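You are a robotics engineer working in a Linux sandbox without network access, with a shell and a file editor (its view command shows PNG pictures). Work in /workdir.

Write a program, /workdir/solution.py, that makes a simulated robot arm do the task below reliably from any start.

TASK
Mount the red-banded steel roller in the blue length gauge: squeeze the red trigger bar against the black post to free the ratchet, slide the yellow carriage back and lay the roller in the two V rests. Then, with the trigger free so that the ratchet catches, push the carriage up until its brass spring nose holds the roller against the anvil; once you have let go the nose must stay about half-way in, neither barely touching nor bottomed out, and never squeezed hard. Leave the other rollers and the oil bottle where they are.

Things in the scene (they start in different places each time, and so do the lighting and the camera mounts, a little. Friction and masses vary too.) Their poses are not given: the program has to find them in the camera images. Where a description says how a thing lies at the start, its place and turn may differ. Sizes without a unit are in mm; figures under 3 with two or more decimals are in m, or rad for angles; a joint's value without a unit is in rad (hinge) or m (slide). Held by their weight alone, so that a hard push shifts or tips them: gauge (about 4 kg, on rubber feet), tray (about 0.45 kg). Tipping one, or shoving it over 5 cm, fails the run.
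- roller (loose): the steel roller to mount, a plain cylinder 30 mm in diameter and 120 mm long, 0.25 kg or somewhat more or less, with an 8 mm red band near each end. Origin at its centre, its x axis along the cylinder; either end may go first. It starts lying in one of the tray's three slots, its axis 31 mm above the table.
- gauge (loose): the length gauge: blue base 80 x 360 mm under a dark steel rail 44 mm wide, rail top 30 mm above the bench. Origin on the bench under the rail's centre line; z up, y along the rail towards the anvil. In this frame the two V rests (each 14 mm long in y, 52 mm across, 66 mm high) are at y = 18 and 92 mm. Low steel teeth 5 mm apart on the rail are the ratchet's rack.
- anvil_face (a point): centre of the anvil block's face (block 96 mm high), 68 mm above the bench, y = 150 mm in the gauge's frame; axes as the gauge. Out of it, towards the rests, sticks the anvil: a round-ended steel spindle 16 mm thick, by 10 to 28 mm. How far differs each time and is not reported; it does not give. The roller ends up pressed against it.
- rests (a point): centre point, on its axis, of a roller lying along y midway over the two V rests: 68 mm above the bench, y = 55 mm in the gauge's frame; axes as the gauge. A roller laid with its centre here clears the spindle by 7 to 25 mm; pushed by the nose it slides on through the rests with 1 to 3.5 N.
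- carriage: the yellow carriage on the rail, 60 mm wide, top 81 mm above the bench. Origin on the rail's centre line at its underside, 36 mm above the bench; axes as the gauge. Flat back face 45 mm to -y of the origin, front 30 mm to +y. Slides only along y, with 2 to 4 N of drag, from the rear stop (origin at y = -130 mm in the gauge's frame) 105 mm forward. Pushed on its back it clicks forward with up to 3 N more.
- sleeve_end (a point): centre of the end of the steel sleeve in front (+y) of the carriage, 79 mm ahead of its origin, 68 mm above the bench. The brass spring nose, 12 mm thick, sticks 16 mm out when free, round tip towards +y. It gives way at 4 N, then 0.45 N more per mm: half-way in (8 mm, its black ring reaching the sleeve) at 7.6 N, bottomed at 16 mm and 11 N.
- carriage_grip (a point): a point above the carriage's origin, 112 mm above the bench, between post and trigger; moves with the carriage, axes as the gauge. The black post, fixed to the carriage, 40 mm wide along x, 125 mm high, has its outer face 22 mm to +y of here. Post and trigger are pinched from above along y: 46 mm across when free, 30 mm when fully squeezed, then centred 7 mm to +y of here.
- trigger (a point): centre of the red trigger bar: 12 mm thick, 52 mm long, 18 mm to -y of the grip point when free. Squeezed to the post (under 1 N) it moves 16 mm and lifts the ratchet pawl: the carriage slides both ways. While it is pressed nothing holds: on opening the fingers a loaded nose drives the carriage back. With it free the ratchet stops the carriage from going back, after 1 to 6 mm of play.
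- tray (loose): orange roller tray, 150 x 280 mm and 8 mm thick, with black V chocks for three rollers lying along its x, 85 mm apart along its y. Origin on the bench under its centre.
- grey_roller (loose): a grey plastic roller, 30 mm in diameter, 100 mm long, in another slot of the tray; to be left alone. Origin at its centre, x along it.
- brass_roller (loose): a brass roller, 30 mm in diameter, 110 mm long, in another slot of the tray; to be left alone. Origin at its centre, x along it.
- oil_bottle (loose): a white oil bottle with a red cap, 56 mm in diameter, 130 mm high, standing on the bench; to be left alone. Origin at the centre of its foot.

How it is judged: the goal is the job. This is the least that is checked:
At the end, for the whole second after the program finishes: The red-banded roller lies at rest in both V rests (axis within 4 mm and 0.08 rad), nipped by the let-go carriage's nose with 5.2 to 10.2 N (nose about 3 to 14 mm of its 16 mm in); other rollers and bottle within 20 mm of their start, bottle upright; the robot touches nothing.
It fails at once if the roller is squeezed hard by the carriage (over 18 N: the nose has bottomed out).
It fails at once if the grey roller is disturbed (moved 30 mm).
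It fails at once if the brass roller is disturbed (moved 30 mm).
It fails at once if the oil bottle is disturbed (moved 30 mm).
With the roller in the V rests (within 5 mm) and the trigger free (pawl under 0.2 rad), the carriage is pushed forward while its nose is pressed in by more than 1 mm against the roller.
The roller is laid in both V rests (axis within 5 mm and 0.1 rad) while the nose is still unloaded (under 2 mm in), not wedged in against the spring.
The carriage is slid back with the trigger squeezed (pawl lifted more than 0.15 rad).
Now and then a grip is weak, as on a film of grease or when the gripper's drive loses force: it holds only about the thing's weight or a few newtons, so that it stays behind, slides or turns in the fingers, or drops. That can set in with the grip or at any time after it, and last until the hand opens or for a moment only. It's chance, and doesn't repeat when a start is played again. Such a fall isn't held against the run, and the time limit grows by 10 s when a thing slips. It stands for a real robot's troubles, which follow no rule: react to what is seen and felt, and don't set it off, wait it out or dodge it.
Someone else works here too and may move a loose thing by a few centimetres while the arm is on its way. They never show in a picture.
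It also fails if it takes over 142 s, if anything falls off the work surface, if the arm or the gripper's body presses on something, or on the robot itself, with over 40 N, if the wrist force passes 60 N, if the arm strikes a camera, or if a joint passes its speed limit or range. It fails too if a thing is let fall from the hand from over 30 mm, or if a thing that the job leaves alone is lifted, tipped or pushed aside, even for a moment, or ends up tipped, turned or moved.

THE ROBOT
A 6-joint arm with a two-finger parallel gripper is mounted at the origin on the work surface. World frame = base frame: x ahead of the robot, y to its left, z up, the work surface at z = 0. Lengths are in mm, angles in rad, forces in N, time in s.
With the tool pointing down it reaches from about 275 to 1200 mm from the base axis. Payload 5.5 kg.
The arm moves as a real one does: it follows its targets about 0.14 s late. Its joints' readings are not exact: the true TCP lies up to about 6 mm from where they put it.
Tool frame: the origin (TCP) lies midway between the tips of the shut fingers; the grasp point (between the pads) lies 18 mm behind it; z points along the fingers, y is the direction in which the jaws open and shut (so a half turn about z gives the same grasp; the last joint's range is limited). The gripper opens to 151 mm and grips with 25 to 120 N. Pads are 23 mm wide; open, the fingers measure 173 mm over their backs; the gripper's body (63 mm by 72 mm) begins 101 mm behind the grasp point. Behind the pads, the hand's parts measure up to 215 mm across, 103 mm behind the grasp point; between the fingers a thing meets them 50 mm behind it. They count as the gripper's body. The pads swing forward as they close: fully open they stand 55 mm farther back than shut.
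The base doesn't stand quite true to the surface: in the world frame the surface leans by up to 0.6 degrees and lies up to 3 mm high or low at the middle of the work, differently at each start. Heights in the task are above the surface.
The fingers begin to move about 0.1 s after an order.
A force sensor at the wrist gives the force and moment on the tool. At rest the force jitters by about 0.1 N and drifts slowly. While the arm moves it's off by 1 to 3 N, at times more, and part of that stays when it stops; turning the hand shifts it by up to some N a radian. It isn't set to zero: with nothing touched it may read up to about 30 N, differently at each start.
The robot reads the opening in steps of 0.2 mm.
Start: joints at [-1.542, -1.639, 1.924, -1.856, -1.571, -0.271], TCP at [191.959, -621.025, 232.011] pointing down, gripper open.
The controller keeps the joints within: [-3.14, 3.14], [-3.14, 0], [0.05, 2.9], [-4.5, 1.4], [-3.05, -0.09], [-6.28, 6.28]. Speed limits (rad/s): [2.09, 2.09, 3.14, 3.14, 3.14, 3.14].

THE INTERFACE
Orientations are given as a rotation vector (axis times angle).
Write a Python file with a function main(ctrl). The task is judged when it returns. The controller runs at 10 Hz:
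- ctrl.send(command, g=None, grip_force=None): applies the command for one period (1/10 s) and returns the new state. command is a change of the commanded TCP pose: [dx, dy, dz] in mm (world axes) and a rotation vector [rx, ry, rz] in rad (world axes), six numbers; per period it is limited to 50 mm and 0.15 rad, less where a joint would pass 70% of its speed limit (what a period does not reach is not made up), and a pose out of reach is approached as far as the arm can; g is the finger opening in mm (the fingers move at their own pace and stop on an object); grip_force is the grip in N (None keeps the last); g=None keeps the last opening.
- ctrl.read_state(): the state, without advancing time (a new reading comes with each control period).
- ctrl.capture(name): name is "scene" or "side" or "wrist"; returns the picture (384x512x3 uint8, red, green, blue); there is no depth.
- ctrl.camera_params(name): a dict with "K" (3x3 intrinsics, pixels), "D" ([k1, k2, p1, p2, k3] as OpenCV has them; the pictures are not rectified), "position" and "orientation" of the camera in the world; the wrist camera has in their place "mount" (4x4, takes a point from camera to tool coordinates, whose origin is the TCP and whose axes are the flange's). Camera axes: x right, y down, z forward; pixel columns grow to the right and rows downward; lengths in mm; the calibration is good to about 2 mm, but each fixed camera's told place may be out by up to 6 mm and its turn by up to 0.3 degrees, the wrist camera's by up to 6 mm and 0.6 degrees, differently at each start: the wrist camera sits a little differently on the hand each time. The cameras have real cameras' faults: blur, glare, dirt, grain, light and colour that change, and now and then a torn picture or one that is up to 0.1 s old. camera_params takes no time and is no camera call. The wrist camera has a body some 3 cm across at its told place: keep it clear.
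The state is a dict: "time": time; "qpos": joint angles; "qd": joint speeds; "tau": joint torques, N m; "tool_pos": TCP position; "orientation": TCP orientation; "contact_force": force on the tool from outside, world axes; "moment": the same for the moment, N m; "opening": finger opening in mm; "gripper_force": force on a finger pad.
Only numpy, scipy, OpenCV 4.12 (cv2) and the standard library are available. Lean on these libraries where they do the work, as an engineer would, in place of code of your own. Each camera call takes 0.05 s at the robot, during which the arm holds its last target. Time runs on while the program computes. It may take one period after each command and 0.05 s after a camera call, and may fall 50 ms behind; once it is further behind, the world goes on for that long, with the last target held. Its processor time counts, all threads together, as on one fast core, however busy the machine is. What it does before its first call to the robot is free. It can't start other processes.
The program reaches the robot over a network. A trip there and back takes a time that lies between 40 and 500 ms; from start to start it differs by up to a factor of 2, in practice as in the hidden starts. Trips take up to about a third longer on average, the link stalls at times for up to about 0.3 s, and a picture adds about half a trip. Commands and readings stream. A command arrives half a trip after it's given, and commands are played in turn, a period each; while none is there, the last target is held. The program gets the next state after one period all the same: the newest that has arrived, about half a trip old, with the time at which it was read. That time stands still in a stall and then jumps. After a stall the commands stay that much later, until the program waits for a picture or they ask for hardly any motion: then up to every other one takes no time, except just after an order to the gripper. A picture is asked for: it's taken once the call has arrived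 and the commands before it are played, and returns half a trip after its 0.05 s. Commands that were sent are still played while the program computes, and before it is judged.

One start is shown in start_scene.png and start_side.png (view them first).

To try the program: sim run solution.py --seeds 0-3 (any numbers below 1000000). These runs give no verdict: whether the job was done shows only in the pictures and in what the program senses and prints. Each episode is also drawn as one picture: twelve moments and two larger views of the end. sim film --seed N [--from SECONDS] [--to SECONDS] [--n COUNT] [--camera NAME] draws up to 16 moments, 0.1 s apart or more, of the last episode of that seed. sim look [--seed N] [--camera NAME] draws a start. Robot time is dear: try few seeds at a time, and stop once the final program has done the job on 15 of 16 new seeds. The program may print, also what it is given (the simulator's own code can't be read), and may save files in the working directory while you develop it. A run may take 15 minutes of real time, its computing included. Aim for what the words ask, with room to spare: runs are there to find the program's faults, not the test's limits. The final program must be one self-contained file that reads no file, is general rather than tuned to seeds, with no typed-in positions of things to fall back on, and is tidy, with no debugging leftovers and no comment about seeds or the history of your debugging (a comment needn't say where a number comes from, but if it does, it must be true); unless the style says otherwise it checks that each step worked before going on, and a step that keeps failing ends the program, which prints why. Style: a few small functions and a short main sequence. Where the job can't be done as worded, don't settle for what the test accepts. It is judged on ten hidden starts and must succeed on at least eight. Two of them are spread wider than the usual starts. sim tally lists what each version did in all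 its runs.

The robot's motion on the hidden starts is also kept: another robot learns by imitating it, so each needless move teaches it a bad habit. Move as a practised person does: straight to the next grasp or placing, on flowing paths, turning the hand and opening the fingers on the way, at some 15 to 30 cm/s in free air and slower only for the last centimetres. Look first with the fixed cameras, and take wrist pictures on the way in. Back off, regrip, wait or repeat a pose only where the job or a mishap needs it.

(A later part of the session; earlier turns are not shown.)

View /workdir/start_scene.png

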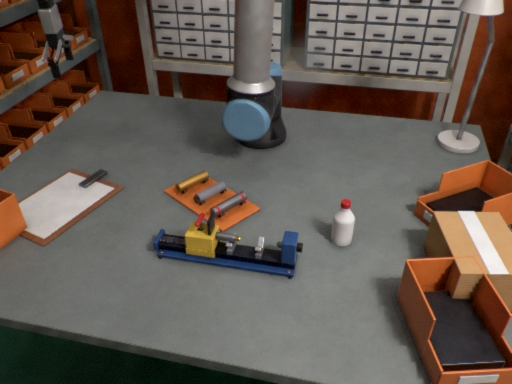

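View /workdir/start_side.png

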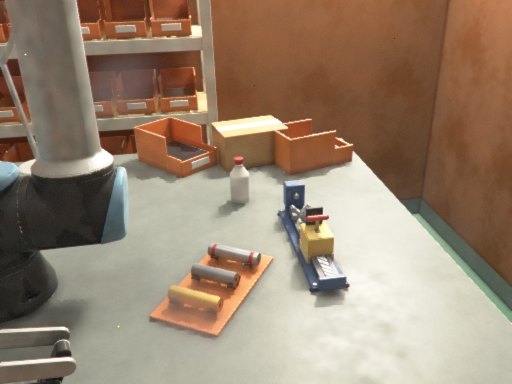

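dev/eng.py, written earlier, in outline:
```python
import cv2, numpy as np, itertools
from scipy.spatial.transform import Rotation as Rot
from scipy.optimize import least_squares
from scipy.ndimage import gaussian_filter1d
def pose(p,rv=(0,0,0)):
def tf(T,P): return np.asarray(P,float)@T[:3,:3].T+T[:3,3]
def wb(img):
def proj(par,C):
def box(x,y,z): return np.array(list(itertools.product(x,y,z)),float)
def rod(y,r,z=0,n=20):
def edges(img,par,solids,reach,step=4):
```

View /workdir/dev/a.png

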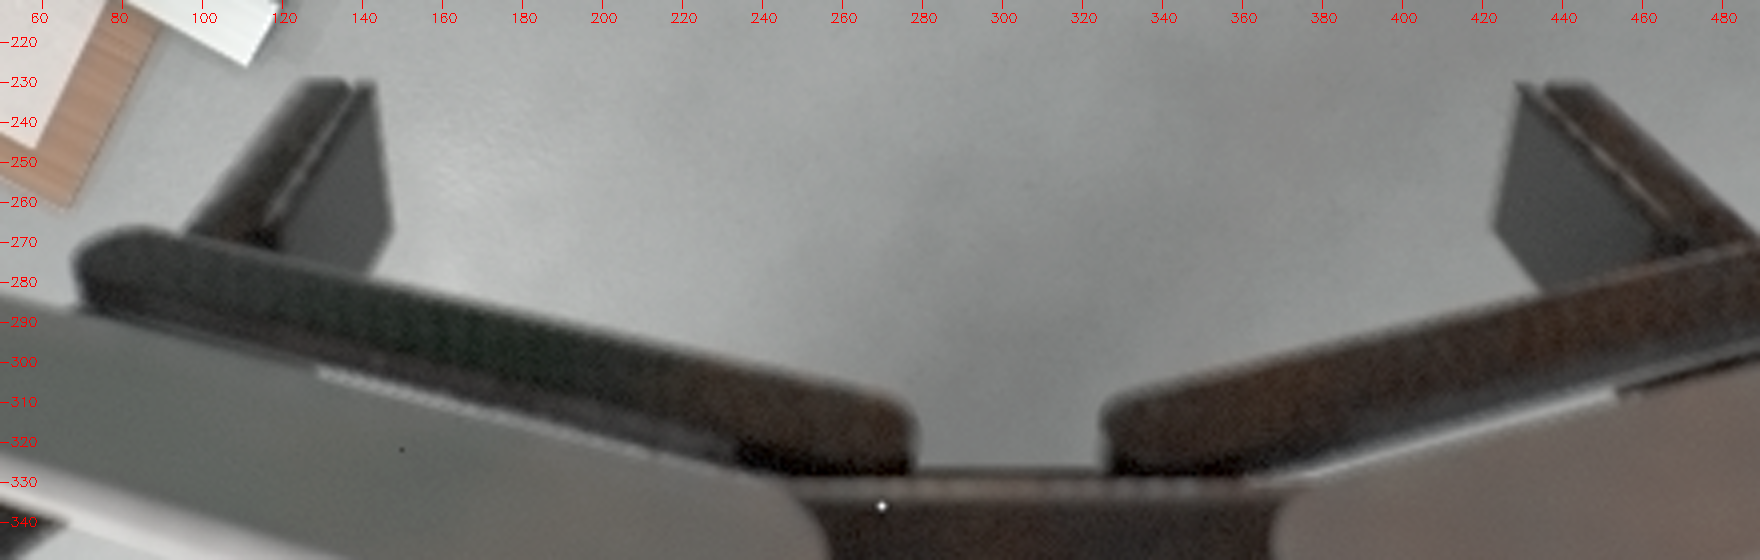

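```bash
cd /workdir; cat >> dev/eng.py <<'E'
def search(img,p,n,w,reach):
    t=np.arange(-reach-2,reach+2.1,.5); q=(p[:,None]+t[:,None]*n[:,None]).astype(np.float32)
    prof=(cv2.remap(img,q,None,cv2.INTER_LINEAR,borderMode=cv2.BORDER_REPLICATE)*w[:,None]).sum(2)
    g=-gaussian_filter1d(prof,1.6,axis=1,order=1)*2
    k=(g*np.exp(-.5*(t/reach)**2))[:,3:-3].argmax(1)+3; r=np.arange(len(k))
    g0,g1,g2=g[r,k-1],g[r,k],g[r,k+1]; d=t[k]+.25*np.clip((g0-g2)/np.minimum(g0-2*g1+g2,-1e-6),-2,2)
    return (g1>2.5)&(np.abs(d)<reach),p+d[:,None]*n
E
cat > dev/hand.py <<'E'
import sys;sys.path.insert(0,'dev')
from eng import *
import pickle
np.set_printoptions(precision=3,suppress=True,linewidth=150)
W=[pickle.load(open(f'data/start{i}.pkl','rb'))['wrist'] for i in range(16)]
imgs=[wb(w[0]) for w in W]; par=W[0][1]
def ray(uv,M):
    x=cv2.undistortPoints(np.array([[uv]],float),par['K'],par['D'])[0,0]; return M[:3,3],M[:3,:3]@[*x,1]
# seed 13 camera from pad corners + symmetry
P=np.array([[11.5,-75.4,-55],[-11.5,-75.4,-55],[11.5,75.4,-55],[-11.5,75.4,-55]]);U=np.array([[143,229.5],[148,267],[428,230],[422.5,267]])
def r(x):
    T=np.linalg.inv(par['mount']@pose(x[:3],x[3:])); return np.r_[(proj(par,tf(T,P))-U).ravel()*2,(proj(par,tf(T,[[15,0,-112]]))[0,0]-301.5)*2,x/([3.5]*3+[.005]*3)]
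s=least_squares(r,np.zeros(6));print(s.x,s.fun);M=par['mount']@pose(s.x[:3],s.x[3:])
seg=[((101,262,11.5),(122,234,11.5)),((128,229,11.5),(141,229.5,11.5)),((143.3,233,9.5),(147.5,264,-9.5)),((146.5,269,-11.5),(143,275,-11.5)),((152,281,12),(264,306,12)),((279,316,9),(278,324,4)),((283,326.5,15),(300,326.5,15))]
def bp(u,v,x): o,d=ray((u,v),M); return o+d*(x-o[0])/d[0]
S0=np.array([[bp(*a),bp(*b)] for a,b in seg]); print(S0)
f=np.linspace(0,1,8)[:,None,None]
def pts(S):
    S=np.concatenate([S,S[:,::-1]*[1,-1,1]]); return (S[:,0]*(1-f)+S[:,1]*f).reshape(-1,3),np.tile(S[:,1]-S[:,0],(8,1))
def meas(i,x,S,reach,shift=False):
    P,T=pts(S); C=np.linalg.inv(par['mount']@pose(x[:3],x[3:])); p=proj(par,tf(C,P)); n=(proj(par,tf(C,P+T*.01))-p)[:,::-1]*[1,-1]; n/=np.linalg.norm(n,axis=1,keepdims=True)
    ok,q=search(imgs[i],p,n,-np.ones((len(p),3))/3**.5,reach); return ok,q,n
def rs(x,S,m):
    ok,q,n=m; return ((proj(par,tf(np.linalg.inv(par['mount']@pose(x[:3],x[3:])),pts(S)[0]))-q)*n).sum(1)[ok]
sg=np.array([3.5]*3+[.005]*3); X=np.zeros((16,6))
for i in range(16):
    for reach in (25,16,10,5,3):
        m=meas(i,X[i],S0,reach); s=least_squares(lambda x:np.r_[rs(x,S0,m)/(reach/6),x/sg],X[i],loss='soft_l1',x_scale=sg); X[i]=s.x
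    print(i,X[i],m[0].mean(),np.median(abs(s.fun))/2)
S=S0
for it in range(2):
    ms=[meas(i,X[i],S,3) for i in range(16)]
    def res(z):
        X=z[:96].reshape(16,6);S=z[96:].reshape(-1,2,3)
        return np.r_[np.concatenate([rs(X[i],S,ms[i])/.7 for i in range(16)]),(X/sg).ravel(),((S-S0)/3).ravel(),(S[2,:,1]+75.4)*10,(S[3,:,1]+75.4)*10,(S[1,:,0]-11.5)*3,(S[3,:,0]+11.5)*3,(S[1,:,2].mean()-S[2,:,2])*3]
    s=least_squares(res,np.r_[X.ravel(),S.ravel()],loss='soft_l1',x_scale='jac',max_nfev=30); X=s.x[:96].reshape(16,6);S=s.x[96:].reshape(-1,2,3)
print(X,X.mean(0),X.std(0),np.median(abs(s.fun))*.7); print(S.round(1).tolist())
E
python3 dev/hand.py
```

```text
[-5.372 -1.211  2.558  0.001  0.004 -0.003] [ 0.647 -0.07   0.008  0.627  2.079 -0.804 -1.787  0.245 -0.789 -1.535 -0.346  0.731  0.298  0.878 -0.5  ]
[[[  11.5    -84.707  -87.097]
  [  11.5    -84.839  -60.282]]

 [[  11.5    -83.676  -54.543]
  [  11.5    -76.614  -55.054]]

 [[   9.5    -75.598  -55.126]
  [  -9.5    -75.504  -54.844]]

 [[ -11.5    -75.75   -56.68 ]
  [ -11.5    -75.97   -62.43 ]]

 [[  12.     -58.046 -101.781]
  [  12.     -13.76  -116.835]]

 [[   9.      -8.411 -118.568]
  [   4.      -8.527 -116.933]]

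 [[  15.      -8.107 -130.715]
  [  15.      -2.682 -130.744]]]
0 [-5.54  -1.602  0.48   0.018  0.015  0.004] 1.0 0.23100733296367307
1 [ 2.194 -1.668 -0.326  0.011  0.005  0.002] 1.0 0.3001490843903917
2 [-2.363 -2.699 -2.326  0.013 -0.001 -0.006] 0.9732142857142857 0.2565250718843358
3 [-2.83   0.801  2.119  0.013  0.008  0.   ] 0.9821428571428571 0.30452490689199063
4 [-2.707  2.476 -4.258  0.007  0.009  0.003] 0.9732142857142857 0.5214337446828331
5 [-4.284  3.943 -1.23   0.001  0.008 -0.007] 0.9642857142857143 0.3947883335347853
6 [-4.968 -0.314  3.805  0.012  0.012  0.001] 0.9732142857142857 0.37500512335359015
7 [0.404 0.914 0.795 0.016 0.    0.004] 0.9910714285714286 0.23935123003389297
8 [ 0.561 -1.277 -0.194  0.01   0.    -0.005] 0.9821428571428571 0.32606408853448143
9 [-4.68  -0.84   1.31   0.002  0.005 -0.001] 0.9642857142857143 0.23447644465680142
10 [ 1.401 -2.224 -4.128  0.008  0.008  0.003] 0.9910714285714286 0.21949480018594236
11 [-2.822 -2.665 -3.475  0.013 -0.002 -0.005] 0.9821428571428571 0.2200730973941541
12 [-3.236  1.132  3.037  0.009  0.013 -0.003] 0.9910714285714286 0.33783071752378724
13 [-5.36  -0.041  2.544  0.01   0.003 -0.005] 1.0 0.33797914935980733
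14 [-4.276 -2.088 -0.041  0.01   0.009 -0.001] 0.9821428571428571 0.23942902092095036
15 [ 2.967  1.579  2.827  0.019  0.007 -0.   ] 1.0 0.3843624237157101
[[-3.396 -3.569  0.337  0.004  0.006  0.005]
 [ 3.343 -3.191 -0.357 -0.    -0.     0.003]
 [-0.497 -4.357 -2.336  0.001 -0.009 -0.006]
 [-0.993 -0.525  2.004  0.003 -0.     0.001]
 [-0.88   2.018 -4.51   0.002  0.001  0.005]
 [-2.419  3.526 -1.638 -0.003 -0.001 -0.005]
 [-3.27  -1.795  3.592  0.001  0.004  0.002]
 [ 1.943 -0.376  0.696  0.006 -0.007  0.005]
 [ 1.532 -2.689 -0.209 -0.001 -0.004 -0.005]
 [-2.818 -2.197  1.276 -0.008 -0.003 -0.   ]
 [ 2.61  -3.407 -4.143 -0.001  0.003  0.003]
 [-1.383 -4.485 -3.658  0.001 -0.008 -0.004]
 [-1.626 -0.159  2.967 -0.001  0.006 -0.001]
 [-3.523 -1.669  2.38  -0.002 -0.005 -0.004]
 [-2.399 -3.613 -0.192 -0.002  0.001  0.   ]
 [ 4.618  0.434  2.836  0.009 -0.001  0.001]] [-0.572 -1.629 -0.06   0.001 -0.001 -0.   ] [2.512 2.229 2.51  0.004 0.005 0.004] 0.21718690112009942
[[[11.2, -85.0, -87.2], [10.7, -85.5, -60.5]], [[11.3, -85.0, -55.2], [11.3, -78.1, -56.4]], [[9.6, -75.4, -55.8], [-9.3, -75.4, -55.6]], [[-11.3, -75.4, -56.5], [-11.4, -75.4, -62.3]], [[14.6, -58.5, -105.3], [12.0, -13.6, -116.7]], [[8.7, -8.0, -123.6], [4.0, -8.4, -122.3]], [[9.9, -7.8, -124.9], [10.4, -2.3, -125.6]]]
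```

```bash
cd /workdir; python3 - <<'E'
import pickle,numpy as np
np.set_printoptions(precision=1,suppress=True,linewidth=150)
o,l=pickle.load(open('data/survey1.pkl','rb'))
for s in l[:64]: print(round(s['time'],2),s['tool_pos'],round(s['opening'],1),s['contact_force'],s['gripper_force'])
E
```

```text
0.0 [ 192. -621.  232.] 150.8 [ 0.9 -5.9 -2.7] 0.0
0.02 [ 192. -621.  232.] 150.8 [ 1.  -6.2 -2.8] 0.0
0.14 [ 192. -621.  232.] 150.8 [ 1.  -6.  -2.7] 0.0
0.24 [ 192. -621.  232.] 150.8 [ 1.  -6.  -2.7] 0.0
0.35 [ 192.7 -620.2  232. ] 143.7 [ 0.5 -6.1 -2.5] 0.0
0.44 [ 194.5 -618.2  232.1] 131.9 [ 0.4 -6.5 -2.9] 0.0
0.53 [ 197.4 -615.   232.3] 118.8 [ 1.  -5.1 -2.4] 0.0
0.65 [ 203.2 -608.4  232.6] 94.9 [ 0.6 -6.2 -3.4] 0.0
0.69 [ 205.9 -605.5  232.7] 86.2 [ 0.7 -6.  -3.8] 0.0
0.82 [ 213.8 -596.6  233.2] 70.1 [ 0.3 -6.  -3.2] 0.0
0.91 [ 220.7 -588.9  233.6] 69.9 [ 0.4 -5.7 -3.4] 0.0
1.03 [ 233.3 -574.8  234.3] 69.9 [ 0.2 -6.7 -1.8] 0.0
1.07 [ 238.1 -569.5  234.5] 69.9 [ 0.  -5.5 -2.3] 0.0
1.23 [ 257.3 -548.1  235.6] 69.9 [ 0.2 -5.8 -2.6] 0.0
1.34 [ 274.1 -529.4  236.5] 69.9 [ 1.8 -5.7 -1.9] 0.0
1.41 [ 284.2 -518.   237. ] 69.9 [ 1.9 -5.4 -2.9] 0.0
1.49 [ 297.6 -503.1  237.8] 69.9 [ 0.9 -5.2 -2.4] 0.0
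1.64 [ 323.  -474.7  239.1] 69.9 [ 0.3 -3.7 -3.4] 0.0
1.73 [ 337.8 -458.2  239.9] 69.9 [ 0.2 -5.7 -2.8] 0.0
1.84 [ 359.3 -434.2  241.1] 69.9 [ 1.6 -4.8 -0.5] 0.0
1.93 [ 376.6 -414.8  242. ] 69.9 [ 2.8 -4.5 -3.1] 0.0
2.04 [ 397.4 -391.4  243.2] 69.9 [ 1.  -4.8 -2.4] 0.0
2.12 [ 412.1 -375.   244. ] 69.9 [ 1.  -4.3 -3.2] 0.0
2.23 [ 433.4 -351.1  245.1] 69.9 [ 3.8 -3.9 -3.1] 0.0
2.3 [ 448.3 -334.4  245.9] 69.9 [ 3.  -4.3 -2.4] 0.0
2.44 [ 476.3 -303.   247.4] 69.9 [ 1.  -5.4 -2.5] 0.0
2.54 [ 495.9 -281.   248.5] 69.9 [ 1.4 -3.9 -2.5] 0.0
2.62 [ 510.5 -264.6  249.3] 69.9 [ 2.6 -4.  -0.9] 0.0
2.72 [ 529.6 -243.1  250.4] 69.9 [ 2.2 -5.5 -2. ] 0.0
2.84 [ 552.9 -217.   251.7] 69.9 [ 2.4 -4.5 -2.6] 0.0
2.95 [ 572.4 -195.   252.7] 69.9 [ 0.4 -4.6 -2.5] 0.0
3.02 [ 584.  -181.9  253.4] 69.9 [ 1.9 -4.1 -3.3] 0.0
3.09 [ 596.7 -167.7  254. ] 69.9 [ 1.6 -3.7 -4.1] 0.0
3.17 [ 610.3 -152.4  254.8] 69.9 [ 2.1 -4.3 -2.9] 0.0
3.34 [ 635.4 -124.1  256.1] 69.9 [ 1.  -3.9 -3.5] 0.0
3.45 [ 650.2 -107.4  256.9] 69.9 [ 1.7 -3.3 -1.9] 0.0
3.52 [659.6 -96.8 257.4] 69.9 [-0.1 -3.2 -3.1] 0.0
3.64 [672.9 -81.8 258.1] 69.9 [ 2.6 -3.6 -4.1] 0.0
3.74 [682.7 -70.7 258.7] 69.9 [ 2.6 -3.1 -2.6] 0.0
3.84 [691.1 -61.3 259.1] 69.9 [ 1.7 -2.9 -3. ] 0.0
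3.95 [698.3 -53.1 259.5] 69.9 [ 0.9 -3.5 -4.2] 0.0
4.03 [702.5 -48.3 259.7] 69.9 [ 1.7 -2.6 -3.1] 0.0
4.82 [708.3 -41.8 260. ] 69.9 [ 1.5 -3.2 -2.9] 0.0
4.92 [708.3 -41.8 260. ] 69.9 [ 1.5 -3.4 -2.9] 0.0
5.02 [708.3 -41.8 260. ] 69.9 [ 1.4 -3.4 -2.8] 0.0
5.13 [708.4 -42.  259.7] 69.9 [ 1.7 -3.2 -1.9] 0.0
5.23 [708.6 -42.8 256.3] 69.9 [ 1.8 -2.3 -1.5] 0.0
5.33 [708.9 -44.6 248. ] 69.9 [ 0.7 -3.4 -1.2] 0.0
5.42 [709.2 -47.5 234.6] 69.9 [ 1.4 -3.6 -3.7] 0.0
5.53 [709.6 -51.2 218. ] 69.9 [ 2.1 -3.8 -3.4] 0.0
5.62 [709.8 -53.9 205.7] 69.9 [ 1.3 -2.6 -2.3] 0.0
5.72 [710.1 -57.2 190.4] 69.9 [ 0.9 -3.4 -4. ] 0.0
6.51 [710.5 -61.7 170. ] 69.9 [ 1.6 -3.4 -2.6] 0.0
6.57 [710.5 -61.7 170. ] 69.9 [ 1.5 -3.3 -2.7] 0.0
6.7 [710.5 -61.7 170. ] 69.9 [ 1.4 -3.4 -2.7] 0.0
6.79 [710.5 -61.5 170. ] 69.9 [ 1.6 -4.  -2.7] 0.0
6.89 [710.2 -58.8 169.5] 63.7 [ 1.8 -5.5 -2.8] 0.0
7.01 [709.  -46.4 167.5] 50.1 [ 1.1 -5.2 -2.8] 0.0
7.09 [707.4 -31.4 164.9] 49.9 [ 1.4 -1.3 -2.9] 0.0
7.22 [705.1 -11.1 161.5] 49.9 [ 2.  -4.4 -3.1] 0.0
7.3 [703.3   5.7 158.7] 49.9 [ 1.5 -5.2 -3.3] 0.0
7.41 [700.7  28.6 154.9] 49.9 [ 1.1 -3.8 -2.6] 0.0
8.16 [697.3  57.6 150. ] 49.9 [ 1.8 -3.3 -2.7] 0.0
8.3 [697.3  57.6 150. ] 49.9 [ 1.7 -3.5 -2.5] 0.0
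```

```bash
cd /workdir; cat > solution.py <<'E'
"""Mount the red-banded roller in the length gauge (lengths in mm, angles in rad)."""
import itertools

import cv2
import numpy as np
from scipy.ndimage import gaussian_filter1d
from scipy.optimize import least_squares
from scipy.spatial.transform import Rotation

FAST, NEAR, SLOW, TURN = 270, 130, 45, 1.1   # mm/s, and rad/s for the hand
TRAVEL = 150          # TCP height that clears the post and the bottle
GRASP = 19.4          # middle of the pads behind the TCP, at a 30 mm opening
OPEN_SLIDE = -120     # carriage position for loading
LAY_Y = 53            # where the roller's centre is laid along the gauge
PUSH_TILT = 0.72      # the hand leans back so that its camera sees the nose
PUSH_DEPTH = 11.5     # nose travel to push to: the ratchet gives 1 to 6 mm back
TRIES = 4


class Failed(Exception):
    """A step cannot be completed."""


# ---------------------------------------------------------------- geometry

def pose(position, rotvec=(0, 0, 0)):
    T = np.eye(4)
    T[:3, :3], T[:3, 3] = cv2.Rodrigues(np.array(rotvec, float))[0], position
    return T


def heading(position, yaw, pitch=0.0):
    """Frame whose x axis points towards `yaw` and rises by `pitch`."""
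    return pose(position, (0, 0, yaw)) @ pose((0, 0, 0), (0, -pitch, 0))


def apply(T, points):
    return np.asarray(points, float) @ T[:3, :3].T + T[:3, 3]


def wrap(angle, period=2 * np.pi):
    return (angle + period / 2) % period - period / 2


def box(x, y, z):
    return np.array(list(itertools.product(x, y, z)), float)


def rod(stations, radii, axis, centre=(0, 0, 0)):
    """Vertices of a solid of revolution about the x (0) or y (1) axis."""
    a = np.linspace(0, 2 * np.pi, 20, endpoint=False)
    rings = [np.c_[np.full(20, s), r * np.cos(a), r * np.sin(a)]
             for s, r in zip(stations, np.broadcast_to(radii, len(stations)))]
    return np.vstack(rings)[:, [axis, 1 - axis, 2]] + centre


# Things are lists of convex parts: (colour, painting layer, vertices).
HUE = {"grey": (0, 0, 0), "blue": (-.4, -.1, .5), "yellow": (.35, .25, -.6),
       "red": (.66, -.35, -.31), "orange": (.5, -.1, -.4), "brass": (.4, .08, -.48)}
BED = [("blue", 0, box((-40.5, 40.5), (-179, 184), (7, 9))),
       ("grey", 1, box((-22, 22), (-178, 178), (24, 30))),
       ("blue", 2, box((-29.3, 29.3), (-190, -179), (29, 37))),
       ("blue", 2, box((-24.3, 24.3), (150, 182), (26, 96)))]
CARRIAGE = [("yellow", 3, box((-30, 30), (-45, 30), (17, 79))),
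            ("grey", 3, rod((30, 79), 9.5, 1, (0, 0, 68))),
            ("grey", 4, box((-20, 20), (15, 22), (81, 125)))]
TRIGGER = [("red", 5, rod((-26, -24.2, -20, 20, 24.2, 26), (1, 4.2, 6, 6, 4.2, 1), 0, (0, -18, 112)))]
NOSE = rod((79, 89, 92, 94.2, 95), (6, 6, 5.2, 3, .5), 1, (0, 0, 68))
ROLLER = [(colour, 3, rod(span, 14.7, 0)) for colour, span in (
    ("grey", (-59, -51)), ("red", (-51, -43)), ("grey", (-43, 43)), ("red", (43, 51)), ("grey", (51, 59)))]
# Outline of one half of the fully open hand, as segments in the tool frame.
HAND = np.array([[[11.2, -85.0, -87.2], [10.7, -85.5, -60.5]], [[11.3, -85.0, -55.2], [11.3, -78.1, -56.4]],
                 [[9.6, -75.4, -55.8], [-9.3, -75.4, -55.6]], [[-11.3, -75.4, -56.5], [-11.4, -75.4, -62.3]],
                 [[14.6, -58.5, -105.3], [12.0, -13.6, -116.7]], [[8.7, -8.0, -123.6], [4.0, -8.4, -122.3]],
                 [[9.9, -7.8, -124.9], [10.4, -2.3, -125.6]]])


def placed(parts, T):
    return [(colour, layer, apply(T, vertices)) for colour, layer, vertices in parts]


def gauge_frame(g):
    """A gauge is (x, y, z, yaw, lean x, lean y, carriage position, trigger travel)."""
    return heading(g[:3], g[3]) @ pose((0, 0, 0), (g[4], g[5], 0))


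def gauge_parts(g, nose_in=0.0):
    G = gauge_frame(g)
    C = G @ pose((0, g[6], 0))
    nose = np.maximum(NOSE - (0, nose_in, 0), (-np.inf, 79, 0))
    return (placed(BED, G) + placed(CARRIAGE + [("brass", 3, nose)], C)
            + placed(TRIGGER, C @ pose((0, g[7], 0))))


def roller_parts(r):
    """A roller is (x, y, z, yaw, pitch)."""
    return placed(ROLLER, heading(r[:3], r[3], r[4]))


# ---------------------------------------------------------------- vision

class View:
    """A picture, balanced so that the bench is mid grey, and its camera."""

    def __init__(self, image, params, T):
        self.K, self.D, self.T = np.array(params["K"]), np.array(params["D"]), T
        sample = image[::6, ::6].reshape(-1, 3).astype(np.float32) + 1
        tint = np.log(sample) - np.log(sample).mean(1, keepdims=True)
        tint, bench = tint[(sample.min(1) > 25) & (sample.max(1) < 252)], np.zeros(3)
        for radius in (.4, .25, .15, .1):
            close = np.linalg.norm(tint - bench, axis=1) < radius
            bench = np.median(tint[close], 0) if close.any() else bench
        self.image = image * (np.exp(-bench) * 110 / np.median(sample)).astype(np.float32)

    def project(self, points):
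        c = (points - self.T[:3, 3]) @ self.T[:3, :3]
        x = c[..., :2] / np.maximum(c[..., 2:], 1)
        r2 = np.minimum((x * x).sum(-1, keepdims=True), 2)
        return x * (1 + r2 * (self.D[0] + r2 * self.D[1])) * self.K[[0, 1], [0, 1]] + self.K[:2, 2]

    def on_plane(self, pixels, z):
        x = cv2.undistortPoints(np.reshape(pixels, (-1, 1, 2)).astype(float), self.K, self.D)[:, 0]
        rays = np.c_[x, np.ones(len(x))] @ self.T[:3, :3].T
        return self.T[:3, 3] + rays * (z - self.T[2, 3]) / rays[:, 2:]

    def colour(self, name, blur):
        """Map of how strongly each pixel shows a colour."""
        r, g, b = cv2.split(cv2.GaussianBlur(self.image, (0, 0), blur))
        score = {"blue": b - r, "yellow": g - b - abs(r - g), "red": r - g - 1.5 * np.maximum(g - b, 0),
                 "any": np.maximum(abs(r - g), abs(r - b))}[name]
        return score / ((r + g + b) / 3 + 30)


def sample(image, pixels):
    return cv2.remap(image, pixels.astype(np.float32), None, cv2.INTER_LINEAR, borderMode=cv2.BORDER_REPLICATE)


def normals(tangents):
    return tangents[:, ::-1] * (1, -1) / (np.linalg.norm(tangents, axis=1, keepdims=True) + 1e-9)


def find_edges(view, pixels, normal, contrast, reach):
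    """Strongest fall of `contrast` along each normal: (found, where)."""
    t = np.arange(-reach - 2, reach + 2.1, .5)
    profile = (sample(view.image, pixels[:, None] + t[:, None] * normal[:, None]) * contrast[:, None]).sum(2)
    fall = -2 * gaussian_filter1d(profile, 1.6, axis=1, order=1)
    k = (fall * np.exp(-.5 * (t / reach) ** 2))[:, 3:-3].argmax(1) + 3
    before, peak, after = (fall[np.arange(len(k)), k + i] for i in (-1, 0, 1))
    shift = t[k] + .25 * np.clip((before - after) / np.minimum(before - 2 * peak + after, -1e-6), -2, 2)
    return (peak > 2.5) & (abs(shift) < reach), pixels + shift[:, None] * normal


class Outline:
    """Points on the visible colour boundaries of a model."""

    def __init__(self, view, parts, backdrop):
        self.view = view
        height, width = view.image.shape[:2]
        labels = np.full((height, width), len(parts), np.uint8)
        first = np.cumsum([0] + [len(part[2]) for part in parts])
        uv, rows = view.project(np.vstack([part[2] for part in parts])), []
        order = [(layer, -np.linalg.norm(v.mean(0) - view.T[:3, 3]), i) for i, (_, layer, v) in enumerate(parts)]
        for _, _, i in sorted(order):
            hull = first[i] + cv2.convexHull(uv[first[i]:first[i + 1]].astype(np.float32), returnPoints=False)[:, 0]
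            cv2.fillConvexPoly(labels, np.int32(uv[hull] * 16), i, shift=4)
            hull = np.r_[hull, hull[0]]
            run = np.r_[0, np.cumsum(np.linalg.norm(np.diff(uv[hull], axis=0), axis=1))]
            t = np.interp(np.arange(1, run[-1], 3), run, np.arange(len(hull)))
            k = t.astype(int)
            rows.append(np.c_[np.full(len(k), i), hull[k], hull[k + 1], t - k])
        rows = np.vstack(rows)
        part, self.a, self.b = rows[:, :3].T.astype(int)
        self.f = rows[:, 3:]
        pixels, normal = self.pixels(parts), normals(uv[self.b] - uv[self.a])
        inner, outer = (labels[tuple(np.rint(pixels + d * normal).clip(0, (width - 1, height - 1)).astype(int).T[::-1])]
                        for d in (-1.5, 2))
        hues = np.array([HUE[p[0]] for p in parts] + [HUE[backdrop]])
        contrast = hues[part] - hues[outer]
        keep = (inner == part) & contrast.any(1) & ((pixels > 3) & (pixels < (width - 4, height - 4))).all(1)
        self.a, self.b, self.f, self.normal = self.a[keep], self.b[keep], self.f[keep], normal[keep]
        self.contrast = contrast[keep] / np.linalg.norm(contrast[keep], axis=1, keepdims=True)
        self.part, self.outer = part[keep], outer[keep]

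    def pixels(self, parts):
        vertices = np.vstack([part[2] for part in parts])
        return self.view.project(vertices[self.a] * (1 - self.f) + vertices[self.b] * self.f)


def slopes(outline, model, x):
    """The outline's pixels and their derivatives by the model's parameters."""
    pixels = outline.pixels(model(x))
    return pixels, np.stack([outline.pixels(model(x + d)) - pixels for d in np.eye(len(x)) * 1e-4], -1) / 1e-4


def sweep(view, model, x, offsets, backdrop="grey"):
    """Best match of the model over a grid of offsets, given as {parameter: values}."""
    outline = Outline(view, model(x), backdrop)
    if len(outline.f) < 10:
        return x
    steps = np.zeros((np.prod([len(v) for v in offsets.values()]), len(x)))
    steps[:, list(offsets)] = list(itertools.product(*offsets.values()))
    some = slice(None, None, 1 + len(outline.f) // 130)
    pixels, J = (a[some] for a in slopes(outline, model, x))
    pixels = pixels + (steps @ J.reshape(-1, len(x)).T).reshape(len(steps), -1, 2)
    image, across = cv2.GaussianBlur(view.image, (0, 0), 1.5), 3.5 * outline.normal[some]
    step = np.einsum("nkc,kc->nk", sample(image, pixels - across) - sample(image, pixels + across),
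                     outline.contrast[some].astype(np.float32))
    return x + steps[step.clip(-20, 20).sum(1).argmax()]


def fit(view, model, x, spread, reaches=(10, 6, 4, 3), backdrop="grey"):
    """Fit a model's outline to the picture: (parameters, share of each part's outline that matches)."""
    prior, spread = x, np.array(spread, float)
    for reach in reaches:
        parts = model(x)
        outline = Outline(view, parts, backdrop)
        if len(outline.f) < 10:
            return x, np.zeros(len(parts))
        pixels, J = slopes(outline, model, x)
        found, edge = find_edges(view, pixels, outline.normal, outline.contrast, reach)
        noise = reach / 4
        miss = ((pixels - edge) * outline.normal).sum(1)
        A = np.vstack([np.einsum("nc,ncp->np", outline.normal, J)[found] * spread / noise, 2 * np.eye(len(x))])
        b = np.r_[miss[found] / noise, 2 * (x - prior) / spread]
        x = x + spread * least_squares(lambda d: A @ d + b, 0 * x, lambda d: A.copy(), loss="soft_l1", max_nfev=12).x
    good = found & (abs(miss) < 1.5)
    return x, np.array([good[mine].sum() / max(mine.sum(), 1) for mine in
                        ((outline.part == i) | (outline.outer == i) for i in range(len(parts)))])


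def calibrate_mount(image, params):
    """Where the wrist camera really sits, from the outline of the open hand; None if unclear."""
    segments = np.concatenate([HAND, HAND[:, ::-1] * (1, -1, 1)])
    points = np.linspace(segments[:, 0], segments[:, 1], 8).reshape(-1, 3)
    along = np.tile(segments[:, 1] - segments[:, 0], (8, 1)) / 100
    view, spread, x = View(image, params, None), np.repeat([3.5, .005], 3), np.zeros(6)

    def project(x, points=points):
        view.T = np.array(params["mount"]) @ pose(x[:3], x[3:])
        return view.project(points)

    for reach in (25, 16, 10, 5, 3):
        normal = normals(project(x, points + along) - project(x))
        found, edge = find_edges(view, project(x), normal, np.full(points.shape, -.58), reach)
        x = least_squares(lambda x: np.r_[((project(x) - edge) * normal).sum(1)[found] * 4 / reach, x / spread],
                          x, loss="soft_l1", x_scale=spread, max_nfev=10).x
    good = found & (np.linalg.norm(project(x) - edge, axis=1) < 1.2)
    return view.T if good.mean() > .7 else None


def find_gauge(views):
    """Rough gauge pose from where the fixed cameras both see the carriage and the anvil block."""
    grid = np.stack(np.meshgrid(np.arange(250., 1100, 5), np.arange(-650., 650, 5)), -1)

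    def seen(colour, z):
        points = np.dstack([grid, np.full(grid.shape[:2], z)])
        maps = [sample(v.colour(colour, 1.5), v.project(points)).clip(0, .6) for v in views]
        return cv2.GaussianBlur(np.min(maps, 0), (0, 0), 3)

    carriage = grid.reshape(-1, 2)[seen("yellow", 55).argmax()]
    within = abs(np.linalg.norm(grid - carriage, axis=2) - 245) < 75
    anvil = grid.reshape(-1, 2)[(seen("blue", 72) * within).argmax()]
    length = np.linalg.norm(anvil - carriage)
    axis = (anvil - carriage) / length
    g = np.r_[anvil - 166 * axis, 0, np.arctan2(-axis[0], axis[1]), 0, 0, 173 - length, 0]
    return fit(views[0], gauge_parts, g, (20, 20, 1, .1, .001, .001, 20, 2))


def track_gauge(view, g):
    """Gauge pose from a wrist picture, allowing for it having been shifted; None if unclear."""
    shifts = np.arange(-50, 51, 5)
    for start in (lambda: g, lambda: sweep(view, gauge_parts, g, {0: shifts, 1: shifts, 3: np.arange(-.2, .21, .05)})):
        found, match = fit(view, gauge_parts, start(), (20, 20, 8, .1, .006, .006, 15, 4), (14, 9, 6, 4, 3))
        print("gauge", found.round(3), match.round(2))
        if min(match[0], match[4]) > .5:
            return found
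    return None


def band_pairs(view, z):
    """Roller poses suggested by pairs of red spots with bare steel between them."""
    red, tinted = view.colour("red", .8), view.colour("any", .8)
    mask = cv2.morphologyEx(np.uint8(red > .2), cv2.MORPH_CLOSE, np.ones((3, 3), np.uint8))
    _, _, stats, centres = cv2.connectedComponentsWithStats(mask)
    if len(centres) < 3:
        return []
    spots = view.on_plane(centres[1:], z + 9)
    size = stats[1:, cv2.CC_STAT_AREA] * (np.linalg.norm(spots - view.T[:3, 3], axis=1) / view.K[0, 0]) ** 2
    keep = (size > 25) & (size < 700) & (abs(np.linalg.norm(spots[:, :2], axis=1) - 700) < 450)
    pairs = []
    for (a, size_a), (b, size_b) in itertools.combinations(zip(spots[keep], size[keep]), 2):
        if abs(np.linalg.norm(b - a) - 94) < 16:
            steel = np.median(sample(tinted, view.project(np.linspace(a, b, 11)[None, 2:-2])))
            if steel < .3:
                pairs.append((min(size_a, size_b), np.r_[(a + b)[:2] / 2, z, np.arctan2(*(b - a)[1::-1]), 0]))
    return [r for _, r in sorted(pairs, key=lambda pair: -pair[0])[:3]]


def find_roller(views, z, spread=(2.5, .01)):
    """Best matching roller lying at about height z; None if there is none."""
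    best, best_match = None, .4
    for view in views:
        for r in band_pairs(view, z):
            around = view.project(apply(heading(r[:3], r[3]), box((-25, 0, 25), (-32, 32), (-15,))))
            backdrop = "orange" if np.median(sample(view.colour("blue", 1), around[None])) < -.35 else "grey"
            r, match = fit(view, roller_parts, r, (10, 10, spread[0], .2, spread[1]), (5, 4, 3, 3), backdrop)
            print("roller", r.round(3), match.round(2), backdrop)
            if min(match[1], match[3]) > best_match:
                best, best_match = r, min(match[1], match[3])
        if best is not None:
            break
    return best


def roller_in_hand(view, tool):
    """(shift along, shift across, height over the TCP, pitch) of the held roller; None if unclear."""
    def model(h):
        return placed(ROLLER, tool @ heading(h[:3], 0, h[3]))

    h, match = fit(view, model, np.array([0, 0, GRASP, 0]), (10, 1, 5, .05), (8, 5, 3, 3))
    print("held", h.round(3), match.round(2))
    return h if min(match[1], match[3]) > .5 else None


def nose_travel(view, g, roller_y):
    """(how far the nose is pressed in, roller position); a gap shows as negative travel."""
    def model(x):
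        seat = gauge_frame(x) @ heading((0, x[8], 68), np.pi / 2)
        return gauge_parts(x, max(x[6] + 155 - x[8], 0)) + placed(ROLLER, seat)

    x = sweep(view, model, np.r_[g, roller_y], {8: np.arange(-20, 21, 2)})
    x, match = fit(view, model, x, (3, 3, 3, .01, .006, .006, 5, 4, 5), (6, 4, 3, 3))
    print("nose", x.round(3), match.round(2), x[6] + 155 - x[8])
    return x[6] + 155 - x[8], x[8]


# ---------------------------------------------------------------- the arm

class Arm:
    """Moves the hand through poses (x, y, z, yaw, tilt); the camera is on the side yaw points to."""

    def __init__(self, ctrl):
        self.ctrl, self.state, self.mount = ctrl, ctrl.read_state(), None
        x_axis = Rotation.from_rotvec(self.state["orientation"]).apply((1, 0, 0))
        self.at = np.r_[self.state["tool_pos"], np.arctan2(x_axis[1], x_axis[0]), 0]

    def step(self, to, opening=None, force=None):
        old, new = (heading(p[:3], p[3], p[4])[:3, :3] for p in (self.at, to))
        turn = Rotation.from_matrix(new @ old.T).as_rotvec()
        self.state = self.ctrl.send(np.r_[to[:3] - self.at[:3], turn], opening, force)
        self.at = np.array(to)

    def hold(self, periods, opening=None, force=None):
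        for _ in range(periods):
            self.step(self.at, opening, force)

    def move(self, *legs, opening=None, stop=lambda state: False):
        """Flow through (pose, speed) legs with rounded corners; False if `stop` cut it short."""
        poses, times = [self.at], [0]
        for target, speed in legs:
            change = np.subtract(target, poses[-1])
            change[3] = wrap(change[3])
            poses.append(poses[-1] + change)
            times.append(times[-1] + max(np.linalg.norm(change[:3]) / speed, np.hypot(*change[3:]) / TURN, .01))
        ticks = np.arange(-.1, times[-1] + .5, .1)
        ramp = np.array([np.interp(ticks, times, column) for column in np.transpose(poses)]).T
        ramp = np.vstack([ramp[:1], ramp])
        for k in range(len(ramp) - 4):
            self.step(np.array([.2, .3, .3, .2]) @ ramp[k:k + 4] if k else ramp[0], opening) if k else None
            if stop(self.state):
                return False
        self.step(poses[-1], opening) if not np.allclose(self.at, poses[-1]) else None
        return True

    def pressed(self, limit):
        """A stop condition: the wrist force has changed by more than `limit` from now."""
        zero = np.array(self.state["contact_force"])
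        return lambda state: np.linalg.norm(state["contact_force"] - zero) > limit

    def grip(self, force):
        """Close on something 30 mm thick; True if it is between the pads."""
        self.hold(3, 10, force)
        for _ in range(15):
            before = self.state
            self.hold(1)
            still = self.state["time"] > before["time"] and abs(self.state["opening"] - before["opening"]) < .5
            if still and self.state["opening"] < 45:
                break
        return holding(self.state)

    def fixed_views(self):
        views = []
        for name in ("scene", "side"):
            params = self.ctrl.camera_params(name)
            views.append(View(self.ctrl.capture(name), params, pose(params["position"], params["orientation"])))
        return views

    def look(self):
        """A wrist picture, once the arm has caught up with its target."""
        self.hold(2)
        image = self.ctrl.capture("wrist")
        self.state = self.ctrl.read_state()
        tool = pose(self.state["tool_pos"], self.state["orientation"])
        return View(image, self.ctrl.camera_params("wrist"), tool @ self.mount)


def holding(state):
    return 26 < state["opening"] < 34


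def on_gauge(g, y, z, turn=0.0, tilt=0.0):
    """Hand pose over the rail's centre line."""
    return np.r_[apply(gauge_frame(g), (0, y, z)), g[3] + turn, tilt]


def raised(hand, z):
    return np.r_[hand[:2], z, hand[3:]]


def attempt(why, action):
    """Repeat `action` until it gives a result."""
    for _ in range(TRIES):
        result = action()
        if result is not None:
            return result
    raise Failed(why)


# ---------------------------------------------------------------- the job

def survey(arm):
    def once():
        views = arm.fixed_views()
        (g, match), r = find_gauge(views), find_roller(views[::-1], 31)
        print("survey", g.round(3), match.round(2))
        return (g, r) if match[4] > .3 and r is not None else None

    arm.mount = attempt("the wrist camera does not show the fingers clearly",
                        lambda: calibrate_mount(arm.ctrl.capture("wrist"), arm.ctrl.camera_params("wrist")))
    return attempt("the gauge or the roller is not to be seen", once)


def open_gauge(arm, g):
    arm.move((on_gauge(g, g[6] + 7, 165), FAST), opening=80)
    g = attempt("the gauge is not to be seen", lambda: track_gauge(arm.look(), g))
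    y = g[6] + 7
    arm.move((on_gauge(g, y, 145), NEAR), (on_gauge(g, y, 110), NEAR), (on_gauge(g, y, 93), 2 * SLOW), stop=arm.pressed(15))
    print("grip", arm.grip(30), arm.state["opening"])
    arm.move((on_gauge(g, OPEN_SLIDE + 7, 93), NEAR), stop=arm.pressed(25))
    arm.hold(3, 70)
    g[6] = OPEN_SLIDE
    return g


def pick(arm, g, r):
    def above(r, z):
        middle = g[3] + np.pi / 4
        return np.r_[r[:2], z, middle + wrap(r[3] - middle, np.pi), 0]

    arm.move((raised(arm.at, TRAVEL), NEAR), (above(r, TRAVEL), FAST), (above(r, 110), FAST))
    r = attempt("the roller is not to be seen", lambda: find_roller([arm.look()], g[2] + 31))
    arm.move((above(r, r[2] + 40), NEAR), (above(r, r[2]), NEAR), (above(r, r[2] - 18), 2 * SLOW), opening=62, stop=arm.pressed(15))
    print("grip", arm.grip(60), arm.state["opening"])


def lay(arm, g):
    over = on_gauge(g, LAY_Y, 105, np.pi / 2)
    arm.move((raised(arm.at, 60), NEAR), (raised(arm.at, TRAVEL), FAST), (raised(over, TRAVEL), FAST), (over, FAST))
    view = arm.look()
    g = track_gauge(view, g)
    h = roller_in_hand(view, heading(arm.at[:3], arm.at[3]))
    y, z = LAY_Y - h[0], 68 - GRASP + 1
    arm.move((on_gauge(g, y, z + 10, np.pi / 2), NEAR), (on_gauge(g, y, z, np.pi / 2), SLOW), stop=arm.pressed(15))
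    arm.hold(2)
    arm.hold(3, 55)
    arm.move((on_gauge(g, y, 100, np.pi / 2), NEAR), (on_gauge(g, 20, 140, np.pi / 2), FAST))
    view = arm.look()
    g = track_gauge(view, g)
    r = find_roller([view], g[2] + 68)
    print("seated", apply(np.linalg.inv(gauge_frame(g)), r[:3]), r[3] - g[3])
    return g


def nip(arm, g):
    def behind(slide, z=62):
        return on_gauge(g, slide - 45 - 11.5 * np.cos(PUSH_TILT), z, np.pi / 2, PUSH_TILT)

    start = OPEN_SLIDE - 10
    arm.move((behind(start - 10, TRAVEL), FAST), (behind(start, 62), NEAR), (behind(-84), SLOW), opening=0)
    slide, roller_y = -84, 71
    for _ in range(4):
        g[6] = slide
        travel, roller_y = nose_travel(arm.look(), g, roller_y)
        if travel > 9.5:
            break
        slide += PUSH_DEPTH - max(travel, 0) - (2 if travel < 2.5 else 0)
        arm.move((behind(slide), SLOW / 2))
    arm.move((behind(slide - 12), SLOW))
    g[6] = slide - 3.5
    nose_travel(arm.look(), g, roller_y)
    arm.move((behind(slide - 30, TRAVEL), FAST))
    nose_travel(arm.look(), g, roller_y)
    arm.move((on_gauge(g, -20, TRAVEL, np.pi / 2), FAST))
    nose_travel(arm.look(), g, roller_y)


def main(ctrl):
    arm = Arm(ctrl)
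    try:
        gauge, roller = survey(arm)
        gauge = open_gauge(arm, gauge)
        pick(arm, gauge, roller)
        gauge = lay(arm, gauge)
        nip(arm, gauge)
    except Failed as why:
        print("Stopped:", why)
E
cat > dev/t_start.py <<'E'
import sys,time,pickle;sys.path.insert(0,'.')
from solution import *
np.set_printoptions(suppress=True,linewidth=170)
ims=[]
for i in range(16):
    d=pickle.load(open(f'data/start{i}.pkl','rb')); t=time.process_time()
    vs=[View(d[n][0],d[n][1],pose(d[n][1]['position'],d[n][1]['orientation'])) for n in ('scene','side')]
    g,m=find_gauge(vs); t1=time.process_time(); r=find_roller(vs[::-1],31); t2=time.process_time(); M=calibrate_mount(*d['wrist'])
    print(i,g.round(2),m.round(2),r is not None,M is not None,np.round([t1-t,t2-t1,time.process_time()-t2],2))
    im=np.uint8(vs[1].image.clip(0,255))[...,::-1].copy()
    P=gauge_parts(g)+(roller_parts(r) if r is not None else [])
    for p in Outline(vs[1],P,'orange').pixels(P): im[int(p[1]+.5),int(p[0]+.5)]=(0,255,0)
    ims.append(im[150:,90:440])
cv2.imwrite('dev/a.png',np.vstack([np.hstack(ims[4*r:4*r+4]) for r in range(4)]))
E
OMP_NUM_THREADS=1 python3 dev/t_start.py
```

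View /workdir/dev/a.png

```text
roller [444.598 -85.549  30.288  -3.126  -0.003] [1.   0.86 0.96 0.91 0.89] orange
0 [643.88 -58.33  -0.02  -0.14   0.    -0.   -45.96   2.64] [0.74 0.45 0.95 0.74 0.88 0.9  0.9  0.78 1.  ] True True [0.05 0.02 0.02]
roller [487.794  48.384  31.172  -2.891   0.001] [1.   0.92 1.   1.   1.  ] grey
1 [706.15 -13.13  -6.91   0.14   0.    -0.   -41.75   3.68] [0.67 0.35 0.86 0.97 0.9  0.86 1.   1.   1.  ] True True [0.04 0.02 0.02]
roller [496.439 180.012  30.619  -3.02   -0.001] [0.25 0.5  0.55 0.5  0.64] orange
2 [677.11 -41.77  -8.89  -0.12   0.     0.   -31.82   2.28] [0.68 0.34 0.86 0.78 0.81 0.64 0.91 0.78 1.  ] True True [0.04 0.01 0.02]
roller [492.903  57.731  29.168  -0.098   0.001] [0.44 0.53 0.67 0.65 0.56] grey
3 [663.43 -62.71  -2.16   0.02   0.    -0.   -39.38   4.52] [0.68 0.38 0.9  0.86 0.87 0.88 1.   0.88 0.92] True True [0.03 0.01 0.02]
roller [498.772  43.774  30.965  -1.539   0.   ] [0.   0.   0.46 0.   0.58] orange
roller [450.974  20.536  31.015  -0.597   0.   ] [0.   0.38 0.33 0.3  0.33] orange
roller [443.822  20.405  31.238  -0.236   0.001] [0.22 0.3  0.3  0.1  0.45] orange
4 [668.41  30.55   0.42  -0.13  -0.    -0.   -40.61   0.51] [0.72 0.47 0.95 0.65 0.9  0.9  1.   0.67 0.85] False True [0.03 0.04 0.02]
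roller [442.208  41.852  31.385  -1.446   0.   ] [0.   0.   0.23 0.   0.62] orange
roller [458.826  40.402  31.21   -1.747   0.   ] [0.   0.   0.36 0.   0.38] orange
roller [754.835 597.763  30.907  -1.035  -0.001] [0.   0.33 1.   0.75 0.8 ] grey
roller [745.041 581.391  31.049  -0.945   0.001] [0.2  0.33 0.3  0.08 0.  ] grey
5 [611.44 121.8   -0.96  -0.06   0.     0.   -33.28   7.34] [0.69 0.41 0.85 0.96 0.91 0.86 1.   0.75 0.83] False True [0.04 0.04 0.02]
roller [424.454 127.835  31.201  -2.778   0.001] [0.6  0.89 0.27 1.   0.73] orange
6 [659.05  84.37  -0.04  -0.04  -0.    -0.   -41.04   2.76] [0.71 0.42 0.81 0.64 0.84 0.86 1.   1.   1.  ] True True [0.03 0.01 0.02]
roller [501.164  11.49   30.842  -0.132   0.   ] [1.   0.92 1.   0.84 1.  ] grey
roller [-148.698  806.958   31.      -1.613    0.   ] [0. 0. 0. 0. 0.] grey
7 [684.09 -22.65  -0.25  -0.08   0.    -0.   -41.27   0.61] [0.65 0.38 0.95 0.83 0.85 0.89 1.   0.88 0.92] True True [0.03 0.02 0.02]
roller [535.492   9.678  29.803  -3.28    0.001] [0.43 0.41 0.65 0.74 0.75] grey
8 [703.22  20.11  -0.8    0.08   0.    -0.   -50.     4.6 ] [0.69 0.37 0.86 0.96 0.75 0.7  1.   0.5  1.  ] True True [0.04 0.01 0.02]
roller [515.553   2.4    30.679   0.322   0.   ] [1.   1.   0.69 0.75 1.  ] orange
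9 [678.16 -61.43  -4.31   0.09   0.    -0.   -31.64   2.5 ] [0.66 0.36 0.81 0.92 0.87 0.71 1.   0.86 1.  ] True True [0.03 0.02 0.02]
roller [ 392.257 -168.635   31.041   -3.155    0.002] [0.64 0.56 0.47 0.33 0.  ] grey
roller [ 400.852 -139.924   31.24    -0.42     0.   ] [1.   0.92 1.   0.75 1.  ] grey
roller [ 397.221 -174.559   31.283   -2.412   -0.   ] [0.6  0.64 0.27 0.14 0.17] grey
10 [606.12 -41.06  -0.26  -0.11   0.    -0.   -46.21   0.34] [0.68 0.4  0.85 0.86 0.86 1.   1.   1.   0.85] True True [0.04 0.03 0.02]
11 [637.73 -77.62   0.01  -0.14  -0.    -0.   -48.89   5.29] [0.69 0.49 0.95 0.88 0.79 0.75 0.73 0.78 1.  ] False True [0.03 0.01 0.02]
roller [492.385  27.846  30.924   2.998   0.001] [0.89 0.9  1.   0.91 1.  ] grey
12 [665.67  54.5   -0.69  -0.1   -0.    -0.   -28.36   1.02] [0.62 0.39 0.86 0.78 0.75 0.78 1.   0.62 0.62] True True [0.03 0.01 0.02]
roller [459.8   230.048  31.941  -0.061  -0.001] [0.73 0.81 0.71 0.8  0.91] orange
13 [670.01 -46.09  -0.57  -0.07   0.    -0.   -29.53   5.11] [0.68 0.36 0.86 0.61 0.85 0.7  1.   0.88 1.  ] True True [0.04 0.01 0.02]
roller [418.632 -79.249  31.013  -0.392   0.002] [1.   0.91 1.   1.   1.  ] grey
roller [ 395.364 -183.49    30.584   -2.425    0.   ] [0.25 0.5  0.21 0.21 0.  ] orange
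roller [ 418.124 -197.838   30.073   -1.75     0.004] [0.   0.   0.32 0.17 0.  ] orange
14 [615.55  77.64  -0.58   0.11   0.    -0.   -53.57   5.65] [0.64 0.33 0.9  0.96 0.77 1.   0.9  1.   1.  ] True True [0.03 0.03 0.02]
15 [615.88 173.2   -3.56  -0.13   0.    -0.   -32.98   4.27] [0.64 0.36 0.75 0.92 0.93 0.78 1.   0.88 1.  ] False True [0.04 0.01 0.02]
```

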